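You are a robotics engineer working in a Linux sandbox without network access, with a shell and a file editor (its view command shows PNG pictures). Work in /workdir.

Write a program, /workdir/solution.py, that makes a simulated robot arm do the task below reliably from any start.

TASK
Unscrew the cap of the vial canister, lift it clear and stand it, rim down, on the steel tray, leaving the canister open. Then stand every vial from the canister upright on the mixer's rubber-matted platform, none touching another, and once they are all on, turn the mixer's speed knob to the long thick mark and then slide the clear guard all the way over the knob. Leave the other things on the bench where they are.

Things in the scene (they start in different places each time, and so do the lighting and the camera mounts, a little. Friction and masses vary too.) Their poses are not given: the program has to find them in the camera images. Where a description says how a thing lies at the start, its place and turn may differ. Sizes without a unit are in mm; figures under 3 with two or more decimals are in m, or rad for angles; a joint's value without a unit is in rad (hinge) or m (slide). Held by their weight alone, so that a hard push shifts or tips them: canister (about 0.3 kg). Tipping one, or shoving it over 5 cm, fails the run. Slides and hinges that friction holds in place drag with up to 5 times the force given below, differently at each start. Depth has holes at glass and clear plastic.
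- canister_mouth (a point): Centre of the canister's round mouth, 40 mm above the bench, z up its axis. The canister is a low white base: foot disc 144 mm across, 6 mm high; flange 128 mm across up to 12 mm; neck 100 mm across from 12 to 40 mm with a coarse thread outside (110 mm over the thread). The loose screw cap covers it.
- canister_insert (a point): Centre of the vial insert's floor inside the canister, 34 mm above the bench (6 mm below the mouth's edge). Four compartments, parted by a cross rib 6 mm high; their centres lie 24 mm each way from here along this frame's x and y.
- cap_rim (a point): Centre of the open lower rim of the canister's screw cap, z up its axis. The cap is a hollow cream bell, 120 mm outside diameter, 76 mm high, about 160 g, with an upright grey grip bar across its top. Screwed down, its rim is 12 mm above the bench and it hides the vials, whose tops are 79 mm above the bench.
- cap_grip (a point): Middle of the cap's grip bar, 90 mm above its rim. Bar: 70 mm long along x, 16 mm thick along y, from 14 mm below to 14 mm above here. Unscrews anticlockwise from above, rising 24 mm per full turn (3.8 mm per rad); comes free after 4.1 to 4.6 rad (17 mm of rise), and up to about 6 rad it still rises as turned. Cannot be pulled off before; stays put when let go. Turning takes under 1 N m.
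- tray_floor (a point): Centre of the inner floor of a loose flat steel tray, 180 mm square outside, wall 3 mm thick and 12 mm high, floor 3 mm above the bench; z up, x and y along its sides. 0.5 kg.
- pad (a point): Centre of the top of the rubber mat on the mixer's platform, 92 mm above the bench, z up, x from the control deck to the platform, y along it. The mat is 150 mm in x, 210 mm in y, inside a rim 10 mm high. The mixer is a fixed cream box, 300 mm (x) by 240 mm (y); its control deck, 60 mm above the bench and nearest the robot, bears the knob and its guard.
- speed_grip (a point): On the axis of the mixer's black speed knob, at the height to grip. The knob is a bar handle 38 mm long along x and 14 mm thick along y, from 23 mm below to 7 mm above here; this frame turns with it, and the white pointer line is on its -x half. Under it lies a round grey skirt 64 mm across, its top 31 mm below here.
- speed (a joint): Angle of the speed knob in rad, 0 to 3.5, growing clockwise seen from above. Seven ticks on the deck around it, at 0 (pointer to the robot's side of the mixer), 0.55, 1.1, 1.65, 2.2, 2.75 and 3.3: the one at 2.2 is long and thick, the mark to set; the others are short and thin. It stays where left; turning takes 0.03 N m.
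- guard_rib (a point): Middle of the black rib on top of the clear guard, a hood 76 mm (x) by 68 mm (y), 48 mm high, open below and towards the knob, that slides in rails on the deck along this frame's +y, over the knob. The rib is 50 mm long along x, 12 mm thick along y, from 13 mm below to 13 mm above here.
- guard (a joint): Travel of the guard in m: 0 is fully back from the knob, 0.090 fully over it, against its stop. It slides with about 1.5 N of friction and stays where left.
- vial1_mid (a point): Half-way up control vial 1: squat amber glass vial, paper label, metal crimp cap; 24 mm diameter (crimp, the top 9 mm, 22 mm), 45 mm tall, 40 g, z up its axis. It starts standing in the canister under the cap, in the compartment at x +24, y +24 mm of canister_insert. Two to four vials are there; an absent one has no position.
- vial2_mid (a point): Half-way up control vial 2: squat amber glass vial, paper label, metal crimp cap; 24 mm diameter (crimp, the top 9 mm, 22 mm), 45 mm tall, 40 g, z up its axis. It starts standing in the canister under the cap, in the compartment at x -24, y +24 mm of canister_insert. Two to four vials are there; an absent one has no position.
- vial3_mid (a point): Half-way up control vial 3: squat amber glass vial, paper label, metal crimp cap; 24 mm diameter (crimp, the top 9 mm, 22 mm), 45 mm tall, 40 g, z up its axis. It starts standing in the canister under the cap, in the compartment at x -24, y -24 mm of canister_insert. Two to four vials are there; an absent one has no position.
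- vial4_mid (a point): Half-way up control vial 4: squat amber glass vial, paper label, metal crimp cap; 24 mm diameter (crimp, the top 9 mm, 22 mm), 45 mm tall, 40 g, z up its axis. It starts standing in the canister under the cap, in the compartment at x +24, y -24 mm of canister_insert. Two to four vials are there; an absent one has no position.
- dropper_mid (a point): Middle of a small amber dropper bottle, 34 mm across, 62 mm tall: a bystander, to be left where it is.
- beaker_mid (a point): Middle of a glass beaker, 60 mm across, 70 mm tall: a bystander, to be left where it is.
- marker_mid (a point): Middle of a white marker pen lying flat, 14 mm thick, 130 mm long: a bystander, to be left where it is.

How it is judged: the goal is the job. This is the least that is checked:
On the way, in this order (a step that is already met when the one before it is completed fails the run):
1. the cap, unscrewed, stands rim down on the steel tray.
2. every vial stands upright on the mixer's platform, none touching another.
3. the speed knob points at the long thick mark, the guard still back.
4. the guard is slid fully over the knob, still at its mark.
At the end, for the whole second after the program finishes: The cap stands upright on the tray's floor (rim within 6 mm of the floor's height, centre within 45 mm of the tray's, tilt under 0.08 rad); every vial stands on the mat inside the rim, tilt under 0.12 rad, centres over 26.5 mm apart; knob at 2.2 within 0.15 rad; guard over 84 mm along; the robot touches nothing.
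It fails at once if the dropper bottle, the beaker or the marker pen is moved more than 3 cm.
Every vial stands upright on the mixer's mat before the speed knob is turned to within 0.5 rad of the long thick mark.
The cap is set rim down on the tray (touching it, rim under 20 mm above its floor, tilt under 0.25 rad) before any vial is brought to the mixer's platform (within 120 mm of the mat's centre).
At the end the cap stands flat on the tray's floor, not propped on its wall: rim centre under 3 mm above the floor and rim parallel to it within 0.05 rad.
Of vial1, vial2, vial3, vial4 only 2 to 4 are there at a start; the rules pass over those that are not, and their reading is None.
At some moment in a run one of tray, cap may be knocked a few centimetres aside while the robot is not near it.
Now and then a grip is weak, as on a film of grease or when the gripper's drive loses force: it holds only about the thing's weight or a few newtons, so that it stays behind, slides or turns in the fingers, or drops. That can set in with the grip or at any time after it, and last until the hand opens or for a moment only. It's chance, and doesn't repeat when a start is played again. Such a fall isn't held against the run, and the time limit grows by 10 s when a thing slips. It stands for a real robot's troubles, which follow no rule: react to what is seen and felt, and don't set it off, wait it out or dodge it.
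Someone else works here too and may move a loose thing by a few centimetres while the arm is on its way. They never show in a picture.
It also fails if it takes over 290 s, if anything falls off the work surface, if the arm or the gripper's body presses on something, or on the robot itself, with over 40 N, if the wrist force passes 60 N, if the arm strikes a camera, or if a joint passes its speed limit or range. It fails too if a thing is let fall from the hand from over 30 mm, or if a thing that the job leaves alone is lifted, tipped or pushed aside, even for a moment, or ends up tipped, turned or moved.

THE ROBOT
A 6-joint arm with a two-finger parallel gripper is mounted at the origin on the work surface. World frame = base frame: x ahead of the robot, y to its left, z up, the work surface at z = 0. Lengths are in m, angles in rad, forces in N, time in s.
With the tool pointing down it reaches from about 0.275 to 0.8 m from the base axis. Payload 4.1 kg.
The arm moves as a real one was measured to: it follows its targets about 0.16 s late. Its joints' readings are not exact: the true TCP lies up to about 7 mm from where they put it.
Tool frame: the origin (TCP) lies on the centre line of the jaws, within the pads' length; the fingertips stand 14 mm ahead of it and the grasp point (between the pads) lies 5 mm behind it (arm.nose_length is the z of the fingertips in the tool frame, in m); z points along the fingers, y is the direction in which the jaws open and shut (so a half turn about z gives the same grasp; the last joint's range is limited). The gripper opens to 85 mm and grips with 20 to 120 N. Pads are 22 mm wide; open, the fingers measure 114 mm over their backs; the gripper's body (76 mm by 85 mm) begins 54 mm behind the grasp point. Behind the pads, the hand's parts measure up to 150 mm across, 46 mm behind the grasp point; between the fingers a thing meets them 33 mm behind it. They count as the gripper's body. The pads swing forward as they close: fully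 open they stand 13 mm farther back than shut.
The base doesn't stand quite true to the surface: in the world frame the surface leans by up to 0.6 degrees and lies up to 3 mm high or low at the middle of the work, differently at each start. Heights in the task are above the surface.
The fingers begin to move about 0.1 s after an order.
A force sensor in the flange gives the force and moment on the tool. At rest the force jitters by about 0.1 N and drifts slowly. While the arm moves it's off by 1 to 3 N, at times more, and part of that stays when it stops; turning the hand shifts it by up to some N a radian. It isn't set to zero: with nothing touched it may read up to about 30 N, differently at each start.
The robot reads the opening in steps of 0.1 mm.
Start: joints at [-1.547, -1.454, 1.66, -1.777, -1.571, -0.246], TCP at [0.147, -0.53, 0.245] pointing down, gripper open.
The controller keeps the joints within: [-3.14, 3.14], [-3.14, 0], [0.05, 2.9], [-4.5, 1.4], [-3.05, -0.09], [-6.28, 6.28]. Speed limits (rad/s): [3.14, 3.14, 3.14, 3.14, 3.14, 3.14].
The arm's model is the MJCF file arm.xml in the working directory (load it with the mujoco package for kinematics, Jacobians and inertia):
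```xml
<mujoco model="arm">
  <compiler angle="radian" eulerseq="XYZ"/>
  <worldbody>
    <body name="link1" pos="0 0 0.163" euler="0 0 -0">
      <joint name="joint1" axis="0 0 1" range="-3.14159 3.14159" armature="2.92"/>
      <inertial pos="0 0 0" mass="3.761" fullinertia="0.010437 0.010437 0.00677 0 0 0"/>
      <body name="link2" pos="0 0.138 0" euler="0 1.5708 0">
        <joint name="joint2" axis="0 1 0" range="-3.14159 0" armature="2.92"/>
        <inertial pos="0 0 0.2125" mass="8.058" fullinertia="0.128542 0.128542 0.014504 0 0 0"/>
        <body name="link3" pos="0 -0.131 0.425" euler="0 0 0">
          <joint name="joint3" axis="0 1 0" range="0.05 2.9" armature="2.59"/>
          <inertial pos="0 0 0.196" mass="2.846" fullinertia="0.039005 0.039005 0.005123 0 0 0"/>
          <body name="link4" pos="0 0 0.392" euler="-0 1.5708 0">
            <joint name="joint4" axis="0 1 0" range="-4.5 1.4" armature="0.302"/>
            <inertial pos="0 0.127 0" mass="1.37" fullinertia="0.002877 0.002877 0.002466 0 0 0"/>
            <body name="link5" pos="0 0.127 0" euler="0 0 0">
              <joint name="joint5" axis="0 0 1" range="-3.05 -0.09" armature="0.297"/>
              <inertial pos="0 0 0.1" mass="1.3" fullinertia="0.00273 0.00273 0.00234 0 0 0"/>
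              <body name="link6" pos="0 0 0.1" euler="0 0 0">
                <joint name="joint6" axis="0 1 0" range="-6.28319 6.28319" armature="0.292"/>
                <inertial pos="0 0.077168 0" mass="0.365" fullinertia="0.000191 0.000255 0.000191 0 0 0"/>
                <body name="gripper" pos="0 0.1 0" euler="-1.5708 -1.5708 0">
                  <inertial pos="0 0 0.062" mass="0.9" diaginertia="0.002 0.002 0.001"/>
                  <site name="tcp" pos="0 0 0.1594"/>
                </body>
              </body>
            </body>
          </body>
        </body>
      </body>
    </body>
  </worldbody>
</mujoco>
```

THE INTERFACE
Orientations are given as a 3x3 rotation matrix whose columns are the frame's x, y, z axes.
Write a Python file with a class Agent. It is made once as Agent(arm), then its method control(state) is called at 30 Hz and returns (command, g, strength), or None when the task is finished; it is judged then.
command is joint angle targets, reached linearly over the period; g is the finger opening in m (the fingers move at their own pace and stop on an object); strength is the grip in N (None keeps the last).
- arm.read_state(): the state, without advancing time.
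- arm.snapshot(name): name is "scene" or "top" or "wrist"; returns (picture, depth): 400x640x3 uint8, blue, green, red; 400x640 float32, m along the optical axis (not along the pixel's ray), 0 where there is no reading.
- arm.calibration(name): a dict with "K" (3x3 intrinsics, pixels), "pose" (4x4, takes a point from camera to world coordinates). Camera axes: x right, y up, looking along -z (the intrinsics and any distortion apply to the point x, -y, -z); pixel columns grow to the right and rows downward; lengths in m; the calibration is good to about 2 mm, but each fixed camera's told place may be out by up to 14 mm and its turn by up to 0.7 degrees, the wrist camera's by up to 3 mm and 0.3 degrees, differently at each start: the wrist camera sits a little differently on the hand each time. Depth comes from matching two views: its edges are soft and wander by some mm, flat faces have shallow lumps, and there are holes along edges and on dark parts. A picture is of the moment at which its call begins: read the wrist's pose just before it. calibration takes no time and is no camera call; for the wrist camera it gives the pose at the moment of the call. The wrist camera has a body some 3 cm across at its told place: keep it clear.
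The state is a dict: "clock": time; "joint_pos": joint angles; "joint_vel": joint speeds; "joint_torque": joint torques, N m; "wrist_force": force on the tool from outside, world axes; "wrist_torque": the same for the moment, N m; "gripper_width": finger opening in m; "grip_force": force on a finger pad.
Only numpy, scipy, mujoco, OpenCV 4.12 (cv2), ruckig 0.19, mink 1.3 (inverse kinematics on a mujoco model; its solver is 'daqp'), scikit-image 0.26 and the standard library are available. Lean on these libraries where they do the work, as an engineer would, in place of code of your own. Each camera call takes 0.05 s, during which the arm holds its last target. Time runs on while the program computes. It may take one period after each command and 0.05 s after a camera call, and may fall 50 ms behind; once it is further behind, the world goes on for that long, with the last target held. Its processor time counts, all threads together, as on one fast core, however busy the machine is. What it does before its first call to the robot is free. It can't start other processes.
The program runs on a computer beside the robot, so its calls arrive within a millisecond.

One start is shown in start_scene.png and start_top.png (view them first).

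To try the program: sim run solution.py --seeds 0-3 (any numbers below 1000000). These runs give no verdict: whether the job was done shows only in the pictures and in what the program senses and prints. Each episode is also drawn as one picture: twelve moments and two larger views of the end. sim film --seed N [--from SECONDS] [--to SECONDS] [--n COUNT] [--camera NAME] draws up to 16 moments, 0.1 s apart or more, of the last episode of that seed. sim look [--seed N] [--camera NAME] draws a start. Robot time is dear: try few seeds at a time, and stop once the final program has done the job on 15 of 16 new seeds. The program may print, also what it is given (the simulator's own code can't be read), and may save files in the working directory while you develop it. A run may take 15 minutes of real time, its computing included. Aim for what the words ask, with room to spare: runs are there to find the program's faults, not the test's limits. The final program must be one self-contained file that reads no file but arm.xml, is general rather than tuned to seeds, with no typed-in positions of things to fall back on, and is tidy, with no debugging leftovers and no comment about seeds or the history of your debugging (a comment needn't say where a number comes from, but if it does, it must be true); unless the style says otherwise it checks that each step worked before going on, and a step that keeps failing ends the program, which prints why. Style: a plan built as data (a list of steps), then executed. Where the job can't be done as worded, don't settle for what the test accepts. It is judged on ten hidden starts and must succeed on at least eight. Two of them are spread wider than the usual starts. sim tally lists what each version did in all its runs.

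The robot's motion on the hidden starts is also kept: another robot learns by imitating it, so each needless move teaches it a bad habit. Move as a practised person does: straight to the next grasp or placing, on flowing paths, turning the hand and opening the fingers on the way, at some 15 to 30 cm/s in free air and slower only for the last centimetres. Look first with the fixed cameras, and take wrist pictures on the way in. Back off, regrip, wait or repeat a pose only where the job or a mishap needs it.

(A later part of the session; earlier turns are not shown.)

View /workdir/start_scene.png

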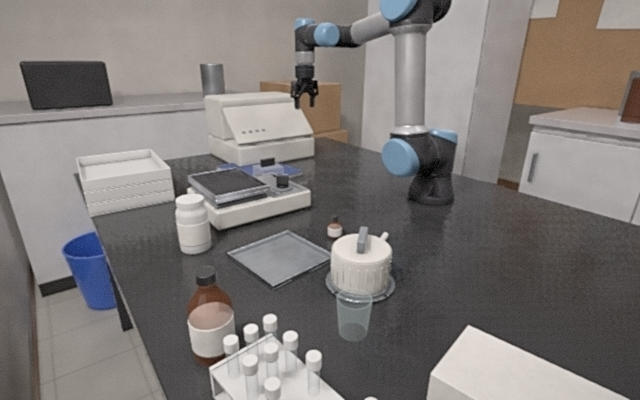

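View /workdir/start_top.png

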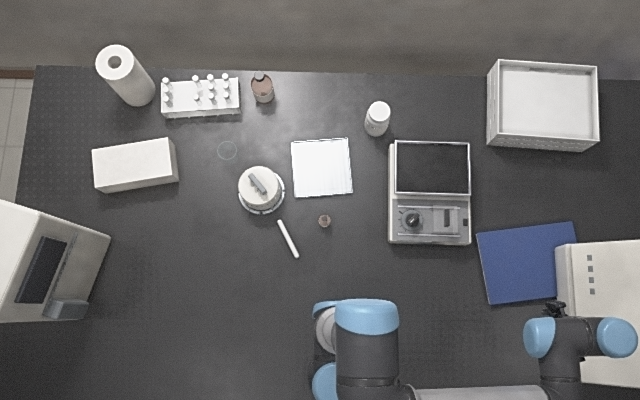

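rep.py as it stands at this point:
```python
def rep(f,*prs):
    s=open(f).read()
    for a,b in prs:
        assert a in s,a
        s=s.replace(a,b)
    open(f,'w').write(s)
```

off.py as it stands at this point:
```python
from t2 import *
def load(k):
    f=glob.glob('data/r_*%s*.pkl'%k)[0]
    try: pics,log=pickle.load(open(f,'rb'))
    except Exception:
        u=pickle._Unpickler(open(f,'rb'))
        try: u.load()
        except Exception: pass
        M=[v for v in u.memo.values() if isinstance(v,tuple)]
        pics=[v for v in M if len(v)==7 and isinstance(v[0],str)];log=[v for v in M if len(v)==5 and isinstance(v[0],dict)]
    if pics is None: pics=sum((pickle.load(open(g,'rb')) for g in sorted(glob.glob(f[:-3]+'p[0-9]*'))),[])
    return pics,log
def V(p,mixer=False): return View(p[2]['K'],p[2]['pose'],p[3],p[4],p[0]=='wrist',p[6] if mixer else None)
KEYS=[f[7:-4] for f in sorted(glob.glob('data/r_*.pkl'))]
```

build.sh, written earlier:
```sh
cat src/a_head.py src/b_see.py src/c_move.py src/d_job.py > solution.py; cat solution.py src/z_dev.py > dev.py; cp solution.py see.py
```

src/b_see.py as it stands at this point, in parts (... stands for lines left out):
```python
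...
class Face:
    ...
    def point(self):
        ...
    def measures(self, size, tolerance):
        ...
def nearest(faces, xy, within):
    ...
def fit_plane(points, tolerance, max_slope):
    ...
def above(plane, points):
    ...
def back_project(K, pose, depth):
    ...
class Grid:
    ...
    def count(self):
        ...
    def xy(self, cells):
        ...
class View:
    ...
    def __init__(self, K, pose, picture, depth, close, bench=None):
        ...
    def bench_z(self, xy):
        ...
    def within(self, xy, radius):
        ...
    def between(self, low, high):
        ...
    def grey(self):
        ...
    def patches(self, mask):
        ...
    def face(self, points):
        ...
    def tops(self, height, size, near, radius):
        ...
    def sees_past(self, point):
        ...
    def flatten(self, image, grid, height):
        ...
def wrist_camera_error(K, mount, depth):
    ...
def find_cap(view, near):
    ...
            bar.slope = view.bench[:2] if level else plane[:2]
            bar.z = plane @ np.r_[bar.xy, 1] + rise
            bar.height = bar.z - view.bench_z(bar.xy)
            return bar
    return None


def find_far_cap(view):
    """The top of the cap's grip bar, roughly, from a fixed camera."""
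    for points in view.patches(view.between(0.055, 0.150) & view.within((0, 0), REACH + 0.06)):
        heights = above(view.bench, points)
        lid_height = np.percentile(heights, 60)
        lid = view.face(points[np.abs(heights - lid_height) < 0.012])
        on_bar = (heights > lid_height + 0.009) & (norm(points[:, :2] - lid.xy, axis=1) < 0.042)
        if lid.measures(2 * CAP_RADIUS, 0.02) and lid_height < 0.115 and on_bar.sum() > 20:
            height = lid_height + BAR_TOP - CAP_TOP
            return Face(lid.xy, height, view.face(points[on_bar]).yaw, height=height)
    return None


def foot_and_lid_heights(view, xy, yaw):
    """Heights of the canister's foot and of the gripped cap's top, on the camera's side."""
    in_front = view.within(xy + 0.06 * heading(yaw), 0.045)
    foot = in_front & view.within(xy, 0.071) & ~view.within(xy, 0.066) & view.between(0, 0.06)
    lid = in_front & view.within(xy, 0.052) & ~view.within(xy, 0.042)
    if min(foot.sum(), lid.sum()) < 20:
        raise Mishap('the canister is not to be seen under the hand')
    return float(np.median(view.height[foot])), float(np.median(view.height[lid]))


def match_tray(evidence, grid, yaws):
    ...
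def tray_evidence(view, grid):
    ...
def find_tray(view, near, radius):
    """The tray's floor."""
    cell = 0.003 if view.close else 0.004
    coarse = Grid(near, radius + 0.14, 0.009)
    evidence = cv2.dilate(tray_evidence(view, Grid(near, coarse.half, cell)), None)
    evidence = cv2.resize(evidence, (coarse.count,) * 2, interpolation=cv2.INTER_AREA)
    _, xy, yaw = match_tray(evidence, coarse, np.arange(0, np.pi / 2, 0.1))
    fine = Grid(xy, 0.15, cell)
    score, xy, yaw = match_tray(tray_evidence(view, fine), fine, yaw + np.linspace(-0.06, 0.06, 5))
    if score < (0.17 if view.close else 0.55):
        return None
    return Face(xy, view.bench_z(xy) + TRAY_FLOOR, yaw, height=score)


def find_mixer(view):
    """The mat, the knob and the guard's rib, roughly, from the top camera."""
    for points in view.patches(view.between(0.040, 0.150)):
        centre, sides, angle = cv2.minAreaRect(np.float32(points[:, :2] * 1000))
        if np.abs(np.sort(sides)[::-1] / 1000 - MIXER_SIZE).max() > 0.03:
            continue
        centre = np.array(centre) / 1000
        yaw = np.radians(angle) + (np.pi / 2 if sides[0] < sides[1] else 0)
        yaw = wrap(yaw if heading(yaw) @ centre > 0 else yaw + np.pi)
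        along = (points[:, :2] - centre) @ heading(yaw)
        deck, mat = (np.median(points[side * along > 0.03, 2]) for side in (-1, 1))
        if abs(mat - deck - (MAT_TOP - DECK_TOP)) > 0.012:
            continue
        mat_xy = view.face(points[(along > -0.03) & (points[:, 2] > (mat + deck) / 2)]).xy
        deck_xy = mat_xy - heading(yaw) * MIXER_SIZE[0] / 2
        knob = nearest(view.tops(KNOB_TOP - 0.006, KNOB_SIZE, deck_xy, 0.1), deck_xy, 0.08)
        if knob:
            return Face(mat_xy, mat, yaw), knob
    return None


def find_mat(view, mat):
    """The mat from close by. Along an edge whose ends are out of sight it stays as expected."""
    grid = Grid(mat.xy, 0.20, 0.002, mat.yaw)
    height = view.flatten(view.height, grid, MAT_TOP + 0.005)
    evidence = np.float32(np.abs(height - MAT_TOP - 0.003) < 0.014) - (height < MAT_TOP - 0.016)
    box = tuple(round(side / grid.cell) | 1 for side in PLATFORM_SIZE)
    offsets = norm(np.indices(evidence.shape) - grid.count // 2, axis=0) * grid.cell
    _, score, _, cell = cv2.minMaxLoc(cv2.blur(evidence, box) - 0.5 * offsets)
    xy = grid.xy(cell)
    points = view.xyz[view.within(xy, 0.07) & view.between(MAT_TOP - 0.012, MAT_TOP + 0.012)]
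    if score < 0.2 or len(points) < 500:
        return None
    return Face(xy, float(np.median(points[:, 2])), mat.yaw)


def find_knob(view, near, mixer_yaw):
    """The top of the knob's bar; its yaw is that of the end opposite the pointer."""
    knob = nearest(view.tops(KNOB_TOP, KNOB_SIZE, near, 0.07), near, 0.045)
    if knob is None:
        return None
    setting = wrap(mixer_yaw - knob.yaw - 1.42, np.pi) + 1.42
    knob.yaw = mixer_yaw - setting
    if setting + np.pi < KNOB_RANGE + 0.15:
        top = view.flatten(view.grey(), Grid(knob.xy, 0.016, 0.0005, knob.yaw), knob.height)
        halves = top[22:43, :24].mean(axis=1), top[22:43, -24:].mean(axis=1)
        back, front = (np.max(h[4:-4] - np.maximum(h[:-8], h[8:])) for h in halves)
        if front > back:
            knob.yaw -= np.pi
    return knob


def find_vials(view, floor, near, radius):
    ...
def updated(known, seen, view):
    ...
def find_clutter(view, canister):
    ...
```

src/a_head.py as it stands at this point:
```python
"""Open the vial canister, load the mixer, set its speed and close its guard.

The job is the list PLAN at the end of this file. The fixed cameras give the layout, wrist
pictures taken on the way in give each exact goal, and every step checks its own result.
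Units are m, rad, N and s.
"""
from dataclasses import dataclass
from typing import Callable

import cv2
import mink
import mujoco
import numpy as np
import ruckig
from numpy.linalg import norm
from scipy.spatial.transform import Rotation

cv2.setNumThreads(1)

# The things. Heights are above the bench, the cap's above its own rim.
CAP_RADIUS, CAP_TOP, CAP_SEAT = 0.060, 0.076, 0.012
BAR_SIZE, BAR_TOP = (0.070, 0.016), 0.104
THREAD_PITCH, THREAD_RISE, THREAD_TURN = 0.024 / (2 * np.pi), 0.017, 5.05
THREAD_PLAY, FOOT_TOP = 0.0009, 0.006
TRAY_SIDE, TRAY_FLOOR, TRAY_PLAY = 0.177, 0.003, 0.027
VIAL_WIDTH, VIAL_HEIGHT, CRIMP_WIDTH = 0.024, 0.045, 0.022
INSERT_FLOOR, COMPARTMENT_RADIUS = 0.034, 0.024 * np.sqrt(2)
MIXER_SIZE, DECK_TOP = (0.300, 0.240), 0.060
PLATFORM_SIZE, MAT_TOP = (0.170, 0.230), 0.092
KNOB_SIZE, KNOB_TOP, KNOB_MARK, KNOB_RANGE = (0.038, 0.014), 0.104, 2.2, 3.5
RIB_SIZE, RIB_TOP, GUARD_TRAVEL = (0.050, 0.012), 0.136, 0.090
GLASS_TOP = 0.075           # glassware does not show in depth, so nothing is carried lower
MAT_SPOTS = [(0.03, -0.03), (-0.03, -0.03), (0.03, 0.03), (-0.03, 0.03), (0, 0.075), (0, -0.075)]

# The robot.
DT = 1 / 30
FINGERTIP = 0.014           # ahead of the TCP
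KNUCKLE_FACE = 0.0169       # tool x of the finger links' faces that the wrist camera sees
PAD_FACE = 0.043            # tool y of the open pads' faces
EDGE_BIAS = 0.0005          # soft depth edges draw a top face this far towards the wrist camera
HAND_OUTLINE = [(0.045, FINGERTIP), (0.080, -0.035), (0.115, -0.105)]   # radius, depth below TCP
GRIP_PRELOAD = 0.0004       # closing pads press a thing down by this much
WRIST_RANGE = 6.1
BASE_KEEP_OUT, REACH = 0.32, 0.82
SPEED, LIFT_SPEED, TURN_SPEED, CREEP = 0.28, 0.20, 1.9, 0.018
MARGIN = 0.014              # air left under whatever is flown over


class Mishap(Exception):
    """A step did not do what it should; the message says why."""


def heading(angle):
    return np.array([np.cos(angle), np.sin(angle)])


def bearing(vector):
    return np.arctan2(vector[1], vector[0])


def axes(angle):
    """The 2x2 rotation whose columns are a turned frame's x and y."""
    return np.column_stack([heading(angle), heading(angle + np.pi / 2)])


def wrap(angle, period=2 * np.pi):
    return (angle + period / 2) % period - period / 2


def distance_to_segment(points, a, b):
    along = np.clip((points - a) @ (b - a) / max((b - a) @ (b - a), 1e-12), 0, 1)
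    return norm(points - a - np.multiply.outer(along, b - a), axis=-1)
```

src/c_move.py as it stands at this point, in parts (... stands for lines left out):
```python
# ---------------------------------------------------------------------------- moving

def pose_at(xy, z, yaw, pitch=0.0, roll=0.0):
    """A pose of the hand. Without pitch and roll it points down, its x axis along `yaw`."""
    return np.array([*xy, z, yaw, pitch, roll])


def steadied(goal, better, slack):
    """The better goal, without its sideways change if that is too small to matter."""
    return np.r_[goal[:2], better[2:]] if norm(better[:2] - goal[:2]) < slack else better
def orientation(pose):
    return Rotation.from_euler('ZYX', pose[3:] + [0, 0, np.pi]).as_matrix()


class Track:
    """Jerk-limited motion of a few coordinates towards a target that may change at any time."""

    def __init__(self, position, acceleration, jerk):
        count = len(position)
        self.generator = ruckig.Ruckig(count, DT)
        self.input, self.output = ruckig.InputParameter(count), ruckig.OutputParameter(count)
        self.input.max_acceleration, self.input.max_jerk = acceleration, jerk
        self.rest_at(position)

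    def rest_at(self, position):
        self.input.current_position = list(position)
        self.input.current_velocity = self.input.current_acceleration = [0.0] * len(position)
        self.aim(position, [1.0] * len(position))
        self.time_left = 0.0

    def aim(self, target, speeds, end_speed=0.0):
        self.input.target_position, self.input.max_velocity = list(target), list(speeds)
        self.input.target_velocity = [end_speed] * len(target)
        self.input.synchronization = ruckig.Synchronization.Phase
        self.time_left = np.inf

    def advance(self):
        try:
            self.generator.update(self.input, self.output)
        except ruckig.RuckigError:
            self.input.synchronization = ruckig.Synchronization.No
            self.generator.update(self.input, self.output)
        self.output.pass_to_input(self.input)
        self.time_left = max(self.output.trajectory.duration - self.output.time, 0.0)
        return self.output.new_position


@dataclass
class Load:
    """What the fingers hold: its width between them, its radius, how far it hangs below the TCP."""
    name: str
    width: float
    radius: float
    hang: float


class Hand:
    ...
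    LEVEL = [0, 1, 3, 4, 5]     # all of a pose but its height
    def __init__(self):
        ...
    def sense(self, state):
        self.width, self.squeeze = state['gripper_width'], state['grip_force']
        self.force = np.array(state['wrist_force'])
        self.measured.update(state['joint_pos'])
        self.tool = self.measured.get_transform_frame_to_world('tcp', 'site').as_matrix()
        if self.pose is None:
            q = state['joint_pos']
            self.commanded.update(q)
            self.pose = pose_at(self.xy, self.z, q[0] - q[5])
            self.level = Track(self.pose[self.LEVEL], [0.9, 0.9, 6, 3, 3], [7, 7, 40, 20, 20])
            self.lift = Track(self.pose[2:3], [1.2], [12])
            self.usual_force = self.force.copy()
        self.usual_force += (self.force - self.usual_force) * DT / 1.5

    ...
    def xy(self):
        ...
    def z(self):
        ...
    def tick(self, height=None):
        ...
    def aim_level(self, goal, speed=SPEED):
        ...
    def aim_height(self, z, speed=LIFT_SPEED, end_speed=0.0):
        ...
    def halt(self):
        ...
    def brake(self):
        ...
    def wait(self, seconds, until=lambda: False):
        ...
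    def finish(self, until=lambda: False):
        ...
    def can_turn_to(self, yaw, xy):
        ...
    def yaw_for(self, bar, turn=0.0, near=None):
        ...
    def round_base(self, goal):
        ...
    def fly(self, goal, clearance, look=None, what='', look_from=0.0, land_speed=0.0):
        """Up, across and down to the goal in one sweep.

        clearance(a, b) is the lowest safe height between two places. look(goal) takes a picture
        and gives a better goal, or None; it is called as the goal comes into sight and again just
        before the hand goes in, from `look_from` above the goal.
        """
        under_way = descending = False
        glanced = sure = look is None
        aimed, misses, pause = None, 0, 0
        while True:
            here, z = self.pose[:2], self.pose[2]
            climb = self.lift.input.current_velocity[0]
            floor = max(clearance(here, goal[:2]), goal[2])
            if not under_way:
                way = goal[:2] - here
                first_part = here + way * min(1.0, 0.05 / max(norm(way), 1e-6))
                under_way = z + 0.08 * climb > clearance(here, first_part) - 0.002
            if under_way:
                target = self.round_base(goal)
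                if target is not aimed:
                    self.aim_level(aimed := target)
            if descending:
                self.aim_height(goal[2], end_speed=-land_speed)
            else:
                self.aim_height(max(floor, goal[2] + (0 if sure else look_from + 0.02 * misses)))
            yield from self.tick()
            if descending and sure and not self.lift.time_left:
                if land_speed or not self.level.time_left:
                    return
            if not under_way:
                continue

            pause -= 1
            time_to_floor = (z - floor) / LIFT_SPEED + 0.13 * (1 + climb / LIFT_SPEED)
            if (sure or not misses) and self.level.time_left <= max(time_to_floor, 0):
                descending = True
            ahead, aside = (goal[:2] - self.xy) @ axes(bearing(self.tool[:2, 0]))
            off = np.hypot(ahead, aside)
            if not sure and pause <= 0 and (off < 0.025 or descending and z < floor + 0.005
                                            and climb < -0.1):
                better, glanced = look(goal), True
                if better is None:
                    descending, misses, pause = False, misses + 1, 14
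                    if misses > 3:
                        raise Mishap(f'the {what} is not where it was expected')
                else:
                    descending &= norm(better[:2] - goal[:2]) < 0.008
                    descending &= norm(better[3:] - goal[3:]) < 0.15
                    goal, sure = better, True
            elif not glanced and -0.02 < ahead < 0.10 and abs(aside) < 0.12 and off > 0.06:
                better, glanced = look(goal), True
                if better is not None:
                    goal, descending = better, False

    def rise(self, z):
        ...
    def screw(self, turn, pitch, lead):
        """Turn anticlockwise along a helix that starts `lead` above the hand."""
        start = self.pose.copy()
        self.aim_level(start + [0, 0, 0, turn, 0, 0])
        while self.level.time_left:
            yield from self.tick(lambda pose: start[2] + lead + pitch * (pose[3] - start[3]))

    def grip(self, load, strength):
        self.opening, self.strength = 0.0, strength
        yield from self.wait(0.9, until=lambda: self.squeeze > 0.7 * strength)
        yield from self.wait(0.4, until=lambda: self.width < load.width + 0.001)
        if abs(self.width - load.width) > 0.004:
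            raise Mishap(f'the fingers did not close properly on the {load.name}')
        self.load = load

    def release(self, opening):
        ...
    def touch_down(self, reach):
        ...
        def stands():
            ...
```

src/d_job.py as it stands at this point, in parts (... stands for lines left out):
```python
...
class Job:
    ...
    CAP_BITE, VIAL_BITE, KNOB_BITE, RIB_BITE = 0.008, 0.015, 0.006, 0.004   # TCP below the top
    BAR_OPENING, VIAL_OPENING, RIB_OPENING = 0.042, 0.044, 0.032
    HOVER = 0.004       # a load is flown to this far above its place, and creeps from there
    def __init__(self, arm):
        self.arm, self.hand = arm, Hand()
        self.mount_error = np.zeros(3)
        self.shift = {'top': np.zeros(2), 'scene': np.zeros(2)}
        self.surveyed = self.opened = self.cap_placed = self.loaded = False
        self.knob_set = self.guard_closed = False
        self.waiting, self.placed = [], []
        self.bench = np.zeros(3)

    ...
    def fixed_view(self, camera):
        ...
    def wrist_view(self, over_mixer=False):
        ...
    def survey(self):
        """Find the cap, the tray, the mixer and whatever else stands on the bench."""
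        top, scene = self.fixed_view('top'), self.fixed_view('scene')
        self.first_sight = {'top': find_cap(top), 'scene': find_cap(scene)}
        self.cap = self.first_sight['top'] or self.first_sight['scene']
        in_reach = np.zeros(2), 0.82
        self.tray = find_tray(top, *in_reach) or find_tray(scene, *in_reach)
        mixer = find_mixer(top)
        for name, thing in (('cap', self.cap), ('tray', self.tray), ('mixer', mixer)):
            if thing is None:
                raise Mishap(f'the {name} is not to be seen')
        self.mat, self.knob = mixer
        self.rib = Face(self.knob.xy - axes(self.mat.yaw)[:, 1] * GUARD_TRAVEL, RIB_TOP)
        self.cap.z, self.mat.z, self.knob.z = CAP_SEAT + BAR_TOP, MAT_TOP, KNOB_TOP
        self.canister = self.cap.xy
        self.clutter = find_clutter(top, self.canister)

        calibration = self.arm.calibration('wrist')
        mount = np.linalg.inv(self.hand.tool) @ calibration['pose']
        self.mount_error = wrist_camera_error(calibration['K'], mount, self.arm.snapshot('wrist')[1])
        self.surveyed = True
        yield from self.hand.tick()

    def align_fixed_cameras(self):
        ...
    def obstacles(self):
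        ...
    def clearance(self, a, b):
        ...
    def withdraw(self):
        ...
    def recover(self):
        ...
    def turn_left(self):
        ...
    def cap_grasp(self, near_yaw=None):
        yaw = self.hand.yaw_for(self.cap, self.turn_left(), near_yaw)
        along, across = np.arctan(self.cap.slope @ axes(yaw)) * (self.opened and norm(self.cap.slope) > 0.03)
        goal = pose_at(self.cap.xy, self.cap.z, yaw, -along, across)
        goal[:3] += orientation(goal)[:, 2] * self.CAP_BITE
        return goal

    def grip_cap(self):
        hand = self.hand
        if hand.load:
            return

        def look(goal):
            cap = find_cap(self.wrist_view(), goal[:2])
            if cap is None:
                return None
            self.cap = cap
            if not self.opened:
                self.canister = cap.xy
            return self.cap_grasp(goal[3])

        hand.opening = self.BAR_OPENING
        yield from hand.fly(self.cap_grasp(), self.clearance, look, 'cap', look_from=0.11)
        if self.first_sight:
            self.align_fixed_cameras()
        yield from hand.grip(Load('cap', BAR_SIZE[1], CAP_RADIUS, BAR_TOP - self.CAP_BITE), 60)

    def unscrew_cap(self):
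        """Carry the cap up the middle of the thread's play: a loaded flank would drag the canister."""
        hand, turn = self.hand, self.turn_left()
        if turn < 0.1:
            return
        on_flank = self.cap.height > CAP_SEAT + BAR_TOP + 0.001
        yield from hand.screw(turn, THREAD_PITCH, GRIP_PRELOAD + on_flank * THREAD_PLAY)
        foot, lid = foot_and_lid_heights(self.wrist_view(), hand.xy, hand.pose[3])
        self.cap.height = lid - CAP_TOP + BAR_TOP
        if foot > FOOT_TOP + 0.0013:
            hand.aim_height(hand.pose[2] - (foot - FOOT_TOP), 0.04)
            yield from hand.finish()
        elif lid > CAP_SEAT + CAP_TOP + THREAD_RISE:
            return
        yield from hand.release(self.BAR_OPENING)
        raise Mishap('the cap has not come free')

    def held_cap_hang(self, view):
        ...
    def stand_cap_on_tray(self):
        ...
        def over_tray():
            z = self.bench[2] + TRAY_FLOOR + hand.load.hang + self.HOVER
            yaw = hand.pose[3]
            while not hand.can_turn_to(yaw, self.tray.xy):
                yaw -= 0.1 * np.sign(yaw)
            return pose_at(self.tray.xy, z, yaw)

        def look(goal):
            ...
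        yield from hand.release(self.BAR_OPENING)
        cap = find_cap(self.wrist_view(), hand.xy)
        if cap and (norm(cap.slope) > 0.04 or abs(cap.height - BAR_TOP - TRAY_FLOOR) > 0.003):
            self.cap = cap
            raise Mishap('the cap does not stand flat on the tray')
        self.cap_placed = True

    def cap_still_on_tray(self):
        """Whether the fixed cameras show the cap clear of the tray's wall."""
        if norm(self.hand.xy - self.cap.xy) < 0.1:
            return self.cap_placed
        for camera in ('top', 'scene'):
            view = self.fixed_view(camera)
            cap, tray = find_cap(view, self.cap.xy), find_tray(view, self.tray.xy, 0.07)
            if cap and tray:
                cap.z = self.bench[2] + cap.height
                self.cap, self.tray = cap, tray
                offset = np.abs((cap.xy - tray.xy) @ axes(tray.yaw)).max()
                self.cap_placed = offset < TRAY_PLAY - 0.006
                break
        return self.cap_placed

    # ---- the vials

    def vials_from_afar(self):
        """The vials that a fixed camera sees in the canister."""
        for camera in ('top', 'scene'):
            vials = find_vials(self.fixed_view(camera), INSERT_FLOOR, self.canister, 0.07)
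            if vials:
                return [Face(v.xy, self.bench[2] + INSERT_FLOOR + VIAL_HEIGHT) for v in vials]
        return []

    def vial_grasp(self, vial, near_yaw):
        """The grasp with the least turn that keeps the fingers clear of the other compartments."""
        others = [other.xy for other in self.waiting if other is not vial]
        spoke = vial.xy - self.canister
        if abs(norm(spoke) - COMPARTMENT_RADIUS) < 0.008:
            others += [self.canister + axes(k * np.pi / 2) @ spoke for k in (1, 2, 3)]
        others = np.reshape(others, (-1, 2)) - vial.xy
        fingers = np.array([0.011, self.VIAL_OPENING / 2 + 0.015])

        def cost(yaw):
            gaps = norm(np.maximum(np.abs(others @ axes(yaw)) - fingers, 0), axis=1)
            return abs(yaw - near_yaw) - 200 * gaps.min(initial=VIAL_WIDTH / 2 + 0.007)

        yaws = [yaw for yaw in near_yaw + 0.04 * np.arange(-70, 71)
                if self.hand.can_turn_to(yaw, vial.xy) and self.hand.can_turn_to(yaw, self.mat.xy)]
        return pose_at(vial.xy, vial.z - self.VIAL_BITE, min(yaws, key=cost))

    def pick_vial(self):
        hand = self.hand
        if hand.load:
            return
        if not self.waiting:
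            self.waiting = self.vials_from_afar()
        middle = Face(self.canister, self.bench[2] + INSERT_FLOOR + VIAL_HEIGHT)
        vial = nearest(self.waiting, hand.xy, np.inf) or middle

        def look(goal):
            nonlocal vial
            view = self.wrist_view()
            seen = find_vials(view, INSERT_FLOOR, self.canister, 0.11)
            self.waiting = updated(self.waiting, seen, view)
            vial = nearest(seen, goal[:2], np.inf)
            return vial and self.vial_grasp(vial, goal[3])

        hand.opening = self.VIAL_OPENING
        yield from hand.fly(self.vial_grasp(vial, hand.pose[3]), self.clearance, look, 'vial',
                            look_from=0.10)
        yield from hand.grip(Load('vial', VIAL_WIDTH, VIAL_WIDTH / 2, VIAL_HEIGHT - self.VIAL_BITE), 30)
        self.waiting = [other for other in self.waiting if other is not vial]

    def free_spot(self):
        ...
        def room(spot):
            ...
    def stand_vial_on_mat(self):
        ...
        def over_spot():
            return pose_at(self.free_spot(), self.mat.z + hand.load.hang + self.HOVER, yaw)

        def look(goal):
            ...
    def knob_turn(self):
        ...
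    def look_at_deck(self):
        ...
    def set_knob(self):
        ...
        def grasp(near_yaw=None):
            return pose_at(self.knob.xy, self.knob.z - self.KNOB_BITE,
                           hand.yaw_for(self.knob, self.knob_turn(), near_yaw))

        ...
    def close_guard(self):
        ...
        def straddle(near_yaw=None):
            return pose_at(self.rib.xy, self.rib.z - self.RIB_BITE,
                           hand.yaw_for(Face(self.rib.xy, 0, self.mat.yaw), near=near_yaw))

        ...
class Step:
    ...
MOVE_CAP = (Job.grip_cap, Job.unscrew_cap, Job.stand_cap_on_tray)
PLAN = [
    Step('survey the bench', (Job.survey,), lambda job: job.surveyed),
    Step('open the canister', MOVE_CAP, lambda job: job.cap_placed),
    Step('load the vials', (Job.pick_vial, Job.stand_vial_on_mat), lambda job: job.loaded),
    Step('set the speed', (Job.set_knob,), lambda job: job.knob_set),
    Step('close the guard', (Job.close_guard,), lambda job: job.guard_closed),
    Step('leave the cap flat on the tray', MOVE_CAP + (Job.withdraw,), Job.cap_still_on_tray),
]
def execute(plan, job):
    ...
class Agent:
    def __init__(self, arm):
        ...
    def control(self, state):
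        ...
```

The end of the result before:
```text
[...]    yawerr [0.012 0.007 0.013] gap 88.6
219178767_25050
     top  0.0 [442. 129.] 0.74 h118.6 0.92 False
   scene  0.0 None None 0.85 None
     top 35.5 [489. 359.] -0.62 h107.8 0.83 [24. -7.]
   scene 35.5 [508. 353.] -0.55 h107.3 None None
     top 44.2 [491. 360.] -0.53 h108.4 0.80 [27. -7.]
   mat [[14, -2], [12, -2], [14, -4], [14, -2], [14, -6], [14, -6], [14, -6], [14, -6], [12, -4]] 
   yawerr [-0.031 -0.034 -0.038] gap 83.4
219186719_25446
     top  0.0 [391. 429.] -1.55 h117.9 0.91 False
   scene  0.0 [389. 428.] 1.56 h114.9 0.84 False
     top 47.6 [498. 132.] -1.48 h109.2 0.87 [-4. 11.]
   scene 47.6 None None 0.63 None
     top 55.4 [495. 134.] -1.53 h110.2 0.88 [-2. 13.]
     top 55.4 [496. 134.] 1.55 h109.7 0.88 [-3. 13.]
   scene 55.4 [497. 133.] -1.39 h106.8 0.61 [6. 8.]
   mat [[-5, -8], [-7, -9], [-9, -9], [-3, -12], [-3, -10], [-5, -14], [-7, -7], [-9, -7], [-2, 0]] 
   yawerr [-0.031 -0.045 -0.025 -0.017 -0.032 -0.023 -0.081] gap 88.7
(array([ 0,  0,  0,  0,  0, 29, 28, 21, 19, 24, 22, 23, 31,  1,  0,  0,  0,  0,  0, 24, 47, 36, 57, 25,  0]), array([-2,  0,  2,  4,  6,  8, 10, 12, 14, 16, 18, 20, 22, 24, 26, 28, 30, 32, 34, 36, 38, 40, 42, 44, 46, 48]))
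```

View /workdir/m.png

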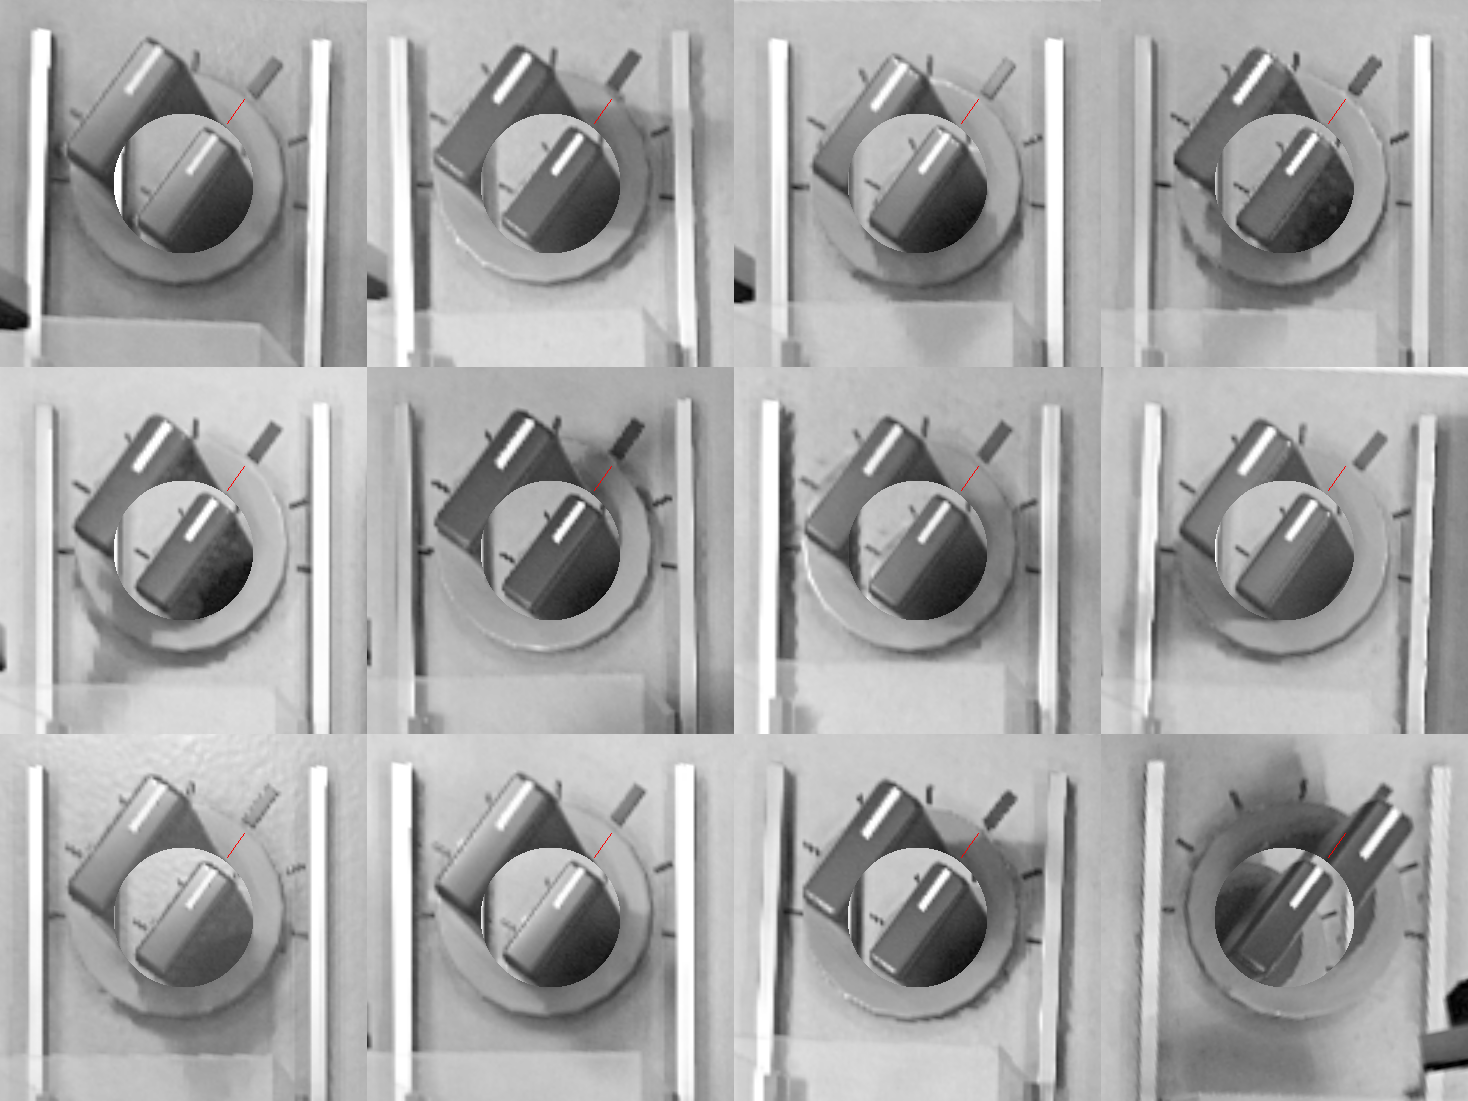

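```bash
cd /workdir; python - <<'E'
from rep import rep
s=open('src/b_see.py').read()
a=s.index('def find_far_cap');b=s.index('def foot_and')
s=s[:a]+'''def find_far_cap(view, near, radius):
    """The top of the cap's grip bar, roughly, from a fixed camera."""
    grid = Grid(near, radius + 0.08, 0.005)
    raised = np.float32(np.abs(view.flatten(view.height, grid, CAP_TOP + 0.006) - 0.1) < 0.038)
    r = norm(np.indices((35, 35)) - 17, axis=0) * grid.cell
    disc, surround = r < CAP_RADIUS - 0.006, np.abs(r - CAP_RADIUS - 0.018) < 0.007
    template = np.float32(disc / disc.sum() - surround / surround.sum())
    _, score, _, cell = cv2.minMaxLoc(cv2.matchTemplate(raised, template, cv2.TM_CCORR))
    if score < 0.72:
        return None
    points = view.xyz[view.between(0.062, 0.15) & view.within(grid.xy(np.add(cell, 17)), 0.08)]
    heights = above(view.bench, points)
    lid_height = fit_plane(np.c_[points[:, :2], heights], view.noise, 0.02)
    lid = view.face(points[np.abs(above(lid_height + view.bench, points)) < 0.01])
    lid_height = lid_height @ np.r_[lid.xy, 1]
    on_bar = (heights > lid_height + 0.009) & (norm(points[:, :2] - lid.xy, axis=1) < 0.042)
    if on_bar.sum() < 20:
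        return None
    height = lid_height + BAR_TOP - CAP_TOP
    return Face(lid.xy, height, view.face(points[on_bar]).yaw, (score, 0), height=height)


'''+s[b:]
open('src/b_see.py','w').write(s)
rep('src/b_see.py',("def find_mixer",'''def mixer_yaw(view, mat_xy, yaw):
    """The mixer's yaw, made exact on the straight edges of its case, rim and rails."""
    grid = Grid(mat_xy - 0.06 * heading(yaw), 0.17, 0.0015 if view.close else 0.003, yaw)
    shade = cv2.GaussianBlur(view.flatten(view.grey(), grid, 0.08), (0, 0), 1.5)
    edges = cv2.Scharr(shade, -1, 1, 0) + 1j * cv2.Scharr(shade, -1, 0, 1)
    edges = edges[np.isfinite(edges) & (np.abs(view.flatten(view.height, grid, 0.08) - 0.08) < 0.03)]
    turns, weights, turn = wrap(np.angle(edges), np.pi / 2), np.abs(edges) ** 2, 0.0
    for window in (0.2, 0.1, 0.07, 0.07):
        inliers = weights * (np.abs(turns - turn) < window)
        turn = inliers @ turns / max(inliers.sum(), 1e-9)
    return yaw + turn


def find_mixer'''),
("        deck_xy = mat_xy","        yaw = mixer_yaw(view, mat_xy, yaw)\n        deck_xy = mat_xy"),
("np.median(points[:, 2])), mat.yaw)","np.median(points[:, 2])), mixer_yaw(view, xy, mat.yaw))"),
("near, mixer_yaw)","near, deck_yaw)"),("wrap(mixer_yaw - knob","wrap(deck_yaw - knob"),("= mixer_yaw - setting","= deck_yaw - setting"))
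rep('src/a_head.py',("(0.170, 0.230)","(0.164, 0.222)"),("[(0.03, -0.03), (-0.03, -0.03), (0.03, 0.03), (-0.03, 0.03), (0, 0.075), (0, -0.075)]","[(x, y) for y in (-0.035, 0.04, -0.07, 0.07, 0.0) for x in (0.035, -0.035)]"))
E
sh build.sh; cat > t4.py <<'E'
from off import *
for k in KEYS:
    pics,log=load(k)
    if len(pics)<15: continue
    print(k)
    F=[p for p in pics if p[0]!='wrist']
    for p in F[:2]+[p for p in F[2:] if p[5][1,3]<-.15][:2]+F[2:3]:
        v=V(p);c=find_far_cap(v,np.zeros(2),.82)
        print('   %5s %4.1f'%(p[0],p[1]),c and (c.xy*1e3).round(),c and '%.2f h%.1f s%.2f'%(c.yaw,c.height*1e3,c.size[0]))
    mat,kn=find_mixer(V(pics[0]));M=[];Y=[]
    for p in pics:
        if p[0]=='wrist' and norm(p[5][:2,3]-mat.xy)<.25:
            v=V(p,1);m=find_mat(v,mat)
            if m and norm(p[5][:2,3]-kn.xy)>.11: M.append((np.r_[m.xy-mat.xy,m.yaw-mat.yaw]*1e3).round().astype(int).tolist())
    print('   mat',M)
E
python t4.py
```

```text
217844396_3642
     top  0.0 [352. 385.] -0.04 h114.7 s1.00
   scene  0.0 [377. 366.] 0.04 h114.5 s0.80
     top 35.6 [693.  58.] -1.53 h104.1 s0.98
   scene 35.6 [712.  46.] -1.34 h107.1 s0.93
     top 12.6 None None
   mat [[7, -26, -2], [8, -28, -5], [8, -28, -6], [8, -28, -5], [8, -28, -7], [8, -30, -1], [8, -28, -5], [7, -26, -2], [4, -32, -8], [5, -24, -8]]
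218468382_5745
     top  0.0 [606.  -3.] 0.35 h116.2 s1.00
   scene  0.0 [623.  11.] 0.53 h116.0 s0.81
     top 27.1 [452. 378.] -0.62 h105.5 s1.00
   scene 27.1 [461. 383.] -0.89 h107.5 s0.97
     top 11.3 None None
   mat [[8, -3, -1], [6, -2, -3], [6, -4, 0], [8, -5, 5], [7, -9, 5], [6, 4, 5], [6, -2, 2], [6, -2, 5], [8, -5, 2]]
218478198_5746
     top  0.0 [456. 299.] -1.18 h115.9 s0.99
   scene  0.0 None None
     top 39.4 [540.  83.] 0.55 h109.7 s0.97
   scene 39.4 [553.  89.] 0.82 h105.3 s0.96
     top 10.9 None None
   mat [[-4, -2, -5], [-4, -2, -6], [-6, -1, -9], [-6, -1, -9], [-4, -2, -7], [-4, -2, -10], [-8, -3, -11], [-8, -1, -13]]
218483877_5742
     top  0.0 [495.  82.] 0.43 h114.7 s0.99
   scene  0.0 [476.  88.] 0.56 h117.6 s0.84
     top 34.0 [509. 340.] -0.81 h106.9 s1.00
   scene 34.0 [493. 349.] -0.87 h107.6 s0.98
     top 10.9 None None
   mat [[-20, -7, -10], [-19, -11, -10], [-18, -7, -12], [-17, -11, -12], [-20, -7, -13], [-20, -7, -10], [-18, -7, -13]]
219039861_17286
     top  0.0 [447. 432.] 0.90 h115.6 s1.00
   scene  0.0 [453. 449.] 0.85 h116.6 s0.88
     top 42.8 [437.  63.] -0.40 h105.9 s0.99
   scene 42.8 [456.  91.] -0.56 h106.8 s0.88
     top 17.5 None None
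   mat [[-3, 8, -2], [-3, 8, -1], [-3, 8, -7], [-1, 6, -4], [-1, 8, -1], [-3, 6, 0], [-3, 8, 0], [-3, 8, 2], [-3, 6, -7]]
219042176_17294
     top  0.0 [528. 202.] -0.91 h117.1 s0.99
   scene  0.0 [545. 219.] -1.09 h117.1 s0.79
     top  1.9 [526. 204.] -1.04 h117.0 s1.00
   scene  1.9 [543. 217.] -1.10 h118.1 s0.80
     top  1.9 [526. 204.] -1.04 h117.0 s1.00
   mat [[-2, 0, -7], [0, 0, -6], [-2, 2, -6], [-1, 4, -1], [-2, 2, -8], [-2, 2, -8], [-2, 2, -15]]
219042875_17292
     top  0.0 [599. 176.] -0.73 h115.8 s0.99
   scene  0.0 [616. 194.] -0.62 h115.1 s0.83
     top 33.4 [439. 376.] 1.16 h105.8 s0.99
   scene 33.4 [454. 385.] 1.34 h107.2 s0.96
     top 11.3 None None
   mat [[-4, 2, -16], [-4, 4, -22], [-6, 4, -27], [-4, 2, -19], [-4, 2, -19], [-4, 2, -23], [-4, 2, -24], [-4, 2, -21], [-4, 2, -22], [-4, 4, -17]]
219043632_17291
     top  0.0 [547. 282.] 1.18 h114.9 s0.98
   scene  0.0 [543. 296.] 1.26 h115.1 s0.89
     top 25.7 [704. 136.] 0.10 h105.9 s0.96
   scene 25.7 [696. 146.] -0.12 h106.1 s0.94
     top 11.5 None None
   mat [[-13, -7, -21], [-9, -7, -13], [-10, -5, -15], [-13, -7, -17], [-11, -7, -9], [-11, -7, -14], [-13, -7, -13]]
219149167_22281
     top  0.0 [434. 252.] 1.24 h115.3 s1.00
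   scene  0.0 [419. 260.] 1.14 h114.6 s0.82
     top 39.8 [697. 109.] 0.83 h106.0 s0.96
   scene 39.8 [689. 115.] 0.97 h106.0 s0.97
     top 18.7 None None
   mat [[-13, -7, -5], [-15, -9, -13], [-15, -7, -12], [-13, -9, -13], [-13, -9, -14], [-13, -9, -14], [-14, -5, -9], [-14, -3, -14], [-15, -9, -20]]
219175270_24983
     top  0.0 [625.  20.] 0.62 h114.6 s1.00
   scene  0.0 [631.  26.] 0.78 h116.5 s0.83
     top 21.7 [412. 302.] -0.57 h110.5 s0.99
   scene 21.7 [412. 309.] -0.53 h107.5 s0.89
     top 10.8 None None
   mat [[1, -8, -10], [1, -8, -10], [2, -6, -9], [2, -6, -5], [1, -8, -8], [1, -8, -9], [2, -6, -11], [-1, -8, -11]]
219178767_25050
     top  0.0 [442. 129.] 0.63 h118.1 s0.99
   scene  0.0 [465. 122.] 0.60 h115.5 s0.84
     top 35.5 [489. 359.] -0.62 h106.5 s0.99
   scene 35.5 [509. 356.] -0.48 h108.0 s0.96
     top 10.4 None None
   mat [[12, 0, -21], [14, 2, -18], [12, 0, -20], [12, 2, -18], [12, -2, -21], [12, -2, -22], [12, -2, -22], [12, -2, -21], [10, -2, -21]]
219186719_25446
     top  0.0 [392. 432.] -1.56 h116.1 s1.00
   scene  0.0 [393. 430.] 1.56 h115.2 s0.87
     top 47.6 [496. 132.] -1.50 h107.7 s0.99
   scene 47.6 [498. 136.] -1.50 h106.4 s0.94
     top 15.9 None None
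   mat [[-3, -6, -13], [-10, -13, -5], [-12, -13, -7], [-2, -16, -10], [-2, -14, -10], [-7, -9, -5], [-8, -3, -9], [-10, -3, -6], [0, -2, -9]]
```

```bash
cd /workdir; python - <<'E'
from rep import rep
rep('src/b_see.py',(".yaw, (score, 0), height=height)",".yaw, height=height)"),("yaw, height=score)","yaw)"))
rep('src/c_move.py',('''def pose_at(xy, z, yaw, pitch=0.0, roll=0.0):
    """A pose of the hand. Without pitch and roll it points down, its x axis along `yaw`."""
    return np.array([*xy, z, yaw, pitch, roll])''','''def pose_at(xy, z, yaw, lean=(0.0, 0.0)):
    """A pose of the hand: pointing down with its x axis along `yaw`, then leant over.

    `lean` points to where the wrist leans, and its length is the angle.
    """
    return np.array([*xy, z, yaw, *lean])'''),
("    return Rotation.from_euler('ZYX', pose[3:] + [0, 0, np.pi]).as_matrix()","""    lean = Rotation.from_rotvec([-pose[5], pose[4], 0])
    return (lean * Rotation.from_euler('ZX', [pose[3], np.pi])).as_matrix()"""),
("    hang: float\n","    hang: float\n    shaken: bool = False        # the grip has faltered since `hang` was measured\n"),
("""        self.usual_force += (""","""        if self.load and not self.firm:
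            self.load.shaken = True
        self.usual_force += ("""),
("""    @property
    def xy(""","""    @property
    def firm(self):
        return self.squeeze > 0.5 * self.strength

    @property
    def xy("""),
("""        yield from self.wait(0.9, until=lambda: self.squeeze > 0.7 * strength)
        yield from self.wait(0.4, until=lambda: self.width < load.width + 0.001)
        if abs(self.width - load.width) > 0.004:
            raise Mishap(f'the fingers did not close properly on the {load.name}')""","""        yield from self.wait(0.8, until=lambda: self.firm and self.width < load.width + 0.001)
        if abs(self.width - load.width) > 0.004 or not self.firm:
            raise Mishap(f'the fingers have no firm hold of the {load.name}')"""),
("""        self.aim_level(start + [0, 0, 0, turn, 0, 0])""","""        self.aim_level(start + pose_at(start[4:] * pitch * turn, 0, turn))"""),
("""            elif not glanced and -0.02 < ahead < 0.10 and abs(aside) < 0.12 and off > 0.06:
                better, glanced = look(goal), True
                if better is not None:
                    goal, descending = better, False
""","""            elif not glanced and off > 0.06 and (-0.02 < ahead < 0.10 and abs(aside) < 0.12
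                                                 or self.load and off < 0.2):
                better, glanced = look(goal), True
                if better is not None:
                    goal, descending = better, False
            elif self.load and self.load.shaken and pause <= 0:
                better, self.load.shaken, pause = look(goal), False, 9
                goal = goal if better is None else better
"""))
s=open('src/d_job.py').read()
a=s.index('    def cap_still_on_tray');b=s.index('    # ---- the vials')
s=s[:a]+'''    def cap_still_on_tray(self):
        """False if the fixed cameras show that the cap has been knocked onto the tray's wall."""
        if norm(self.hand.xy - self.cap.xy) < 0.1:
            return self.cap_placed
        sights = []
        for camera in ('top', 'scene'):
            view = self.fixed_view(camera)
            cap, tray = find_far_cap(view, self.cap.xy, 0.1), find_tray(view, self.tray.xy, 0.07)
            if cap and tray:
                offset = np.abs((cap.xy - tray.xy) @ axes(tray.yaw)).max()
                if offset < TRAY_PLAY - 0.004:
                    return True
                sights.append((offset, cap.height))
                self.cap, self.tray = cap, tray
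        if sights:
            offset, height = sights[0][0], sights[-1][1]    # best seen from above, from the side
            self.cap_placed = offset < TRAY_PLAY + 0.003 and height < TRAY_FLOOR + BAR_TOP + 0.0025
        return self.cap_placed

'''+s[b:]
open('src/d_job.py','w').write(s)
rep('src/d_job.py',("""        self.first_sight = {'top': find_cap(top), 'scene': find_cap(scene)}
        self.cap = self.first_sight['top'] or self.first_sight['scene']
        in_reach = np.zeros(2), 0.82
""","""        in_reach = np.zeros(2), REACH
        self.first_sight = {'top': find_far_cap(top, *in_reach),
                            'scene': find_far_cap(scene, *in_reach)}
        self.cap = self.first_sight['top'] or self.first_sight['scene']
"""),
("        self.bench = np.zeros(3)\n","        self.bench, self.lean = np.zeros(3), np.zeros(2)\n"),
("""        along, across = np.arctan(self.cap.slope @ axes(yaw)) * (self.opened and norm(self.cap.slope) > 0.03)
        goal = pose_at(self.cap.xy, self.cap.z, yaw, -along, across)""","""        goal = pose_at(self.cap.xy, self.cap.z, yaw, -np.arctan(self.cap.slope))"""),
("                self.canister = cap.xy\n","                self.canister, self.lean = cap.xy, -cap.slope\n"),
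("self.CAP_BITE), 60)","self.CAP_BITE), 35)"),("self.VIAL_BITE), 30)","self.VIAL_BITE), 25)"),
("lid > CAP_SEAT + CAP_TOP + THREAD_RISE:","lid > CAP_SEAT + CAP_TOP + THREAD_RISE and hand.firm:"),
("pose_at(self.tray.xy, z, yaw)","pose_at(self.tray.xy, z, yaw, self.lean)"),
("min(yaws, key=cost))","min(yaws, key=cost), self.lean)"),
("+ self.HOVER, yaw)","+ self.HOVER, yaw,\n                           self.lean)"),
("self.knob_turn(), near_yaw))","self.knob_turn(), near_yaw), self.lean)"),
("near=near_yaw))","near=near_yaw),\n                           self.lean)"),
)
E
cat > src/inj.py <<'E'
_orig=Job.stand_vial_on_mat
def _dropper(self):
    h=self.hand
    if getattr(self,'_did',0) or len(self.placed)<DROP_AT: yield from _orig(self);return
    self._did=1
    v=s0=self.fixed_view('top');p=self.arm.pics[0];T=p[2]['pose'].copy();T[:2,3]+=self.shift['top'];v=View(p[2]['K'],T,p[3],p[4],False)
    g=Grid(np.array([.5,.1]),.35,.005);I=v.flatten(v.grey(),g,0);H=v.flatten(v.height,g,0)
    bad=~(np.abs(H)<.02)|(cv2.morphologyEx(I,cv2.MORPH_GRADIENT,np.ones((3,3)))>35)
    D=cv2.distanceTransform(np.uint8(~bad),2,5)*.005
    C=g.xy(np.argwhere(D>DROP_ROOM)[:,::-1]);C=C[(norm(C-self.tray.xy,axis=1)>.15+DROP_ROOM)&(norm(C,axis=1)>.38)&(norm(C,axis=1)<.72)]
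    c=C[np.argmin(norm(C-(self.mat.xy+DROP_NEAR),axis=1))];d=heading(DROP_DIR);print('drop at',c)
    yaw=h.yaw_for(Face(c,0,DROP_DIR))
    yield from h.fly(pose_at(c,.036,yaw,d*.8),self.clearance)
    yield from h.wait(.3);load=h.load;yield from h.release(.044);yield from h.wait(.4)
    yield from h.fly(pose_at(c+[0,-.04],.145,yaw),self.clearance)
    if DROP_END:
        yield from h.rise(.2);yield from h.wait(1);self.wrist_view();self.fixed_view('top');self.fixed_view('scene');yield from h.fly(pose_at(self.mat.xy,.2,yaw),self.clearance);del PLAN[3:];self.loaded=True;return
    h.opening=0;h.load=load
    yield from _orig(self)
PLAN[2]=Step(PLAN[2].name,tuple(_dropper if a is _orig else a for a in PLAN[2].actions),PLAN[2].done)
E
sh build.sh; (cat dev.py src/inj.py; echo "DROP_AT,DROP_ROOM,DROP_NEAR,DROP_DIR,DROP_END=0,.08,[-.1,.3],-1.3,True") > ex3.py; sim run ex3.py --seeds 3,9,12; grep foot_and $(ls -t data/*.txt | head -3)
```

```text
seed 3: ran (33.37 s, 0.76 s of it while the program computed)
  peaks (forces smoothed over 0.04 s; joint_speed as a share of its limit): {'wrist_N': 30.62, 'joint_speed': 0.6}; upsets: ['tray was moved 25 mm at 2.7 s']
  printed:
    data/r_220116164_7616
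    12.5 Trying again to open the canister: the hand bumped into something.
    16.3 Trying again to open the canister: the hand bumped into something.
    23.1 drop at [ 0.68  -0.015]
    32.0 Done.
    32.0 vials 0 knob err -1.492 rib-knob [ -0. -90.] cap-tray [-0.0696  0.0283] mount [ 2.0463 -0.8249  0.    ] shift [4.9027 7.055 ]
seed 9: ran (24.6 s, 1.12 s of it while the program computed)
  peaks (forces smoothed over 0.04 s; joint_speed as a share of its limit): {'wrist_N': 9.27, 'joint_speed': 0.67}; upsets: ['tray was moved 22 mm at 10.6 s']
  printed:
    data/r_220116600_7619
    15.0 drop at [ 0.51 -0.05]
    23.2 Done.
    23.2 vials 0 knob err -1.914 rib-knob [ -0. -90.] cap-tray [-0.098  -0.0039] mount [1.5472 0.0398 0.    ] shift [-11.9869  -7.3393]
seed 12: ran (25.44 s, 1.27 s of it while the program computed)
  peaks (forces smoothed over 0.04 s; joint_speed as a share of its limit): {'wrist_N': 21.93, 'joint_speed': 0.6}; upsets: ['tray knocked at 16.2 s']
  printed:
    data/r_220117614_7615
    15.2 drop at [ 0.64 -0.03]
    24.0 Done.
    24.0 vials 0 knob err -1.370 rib-knob [  0. -90.] cap-tray [-0.043   0.0015] mount [ 2.6966 -1.5172  0.    ] shift [ -5.6001 -12.4674]
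seed 3 drawn, picture: /workdir/pics/film_21_3.png
seed 9 drawn, picture: /workdir/pics/film_21_9.png
seed 12 drawn, picture: /workdir/pics/film_21_12.png
3 run
data/r_220116164_7616.txt:9.01     foot_and_lid_heights [0.005437028594315052; 0.10689627379179001]
data/r_220116600_7619.txt:8.92     foot_and_lid_heights [0.005983416922390461; 0.10724838078022003]
data/r_220117614_7615.txt:9.48     foot_and_lid_heights [0.005895618814975023; 0.10747552663087845]
```

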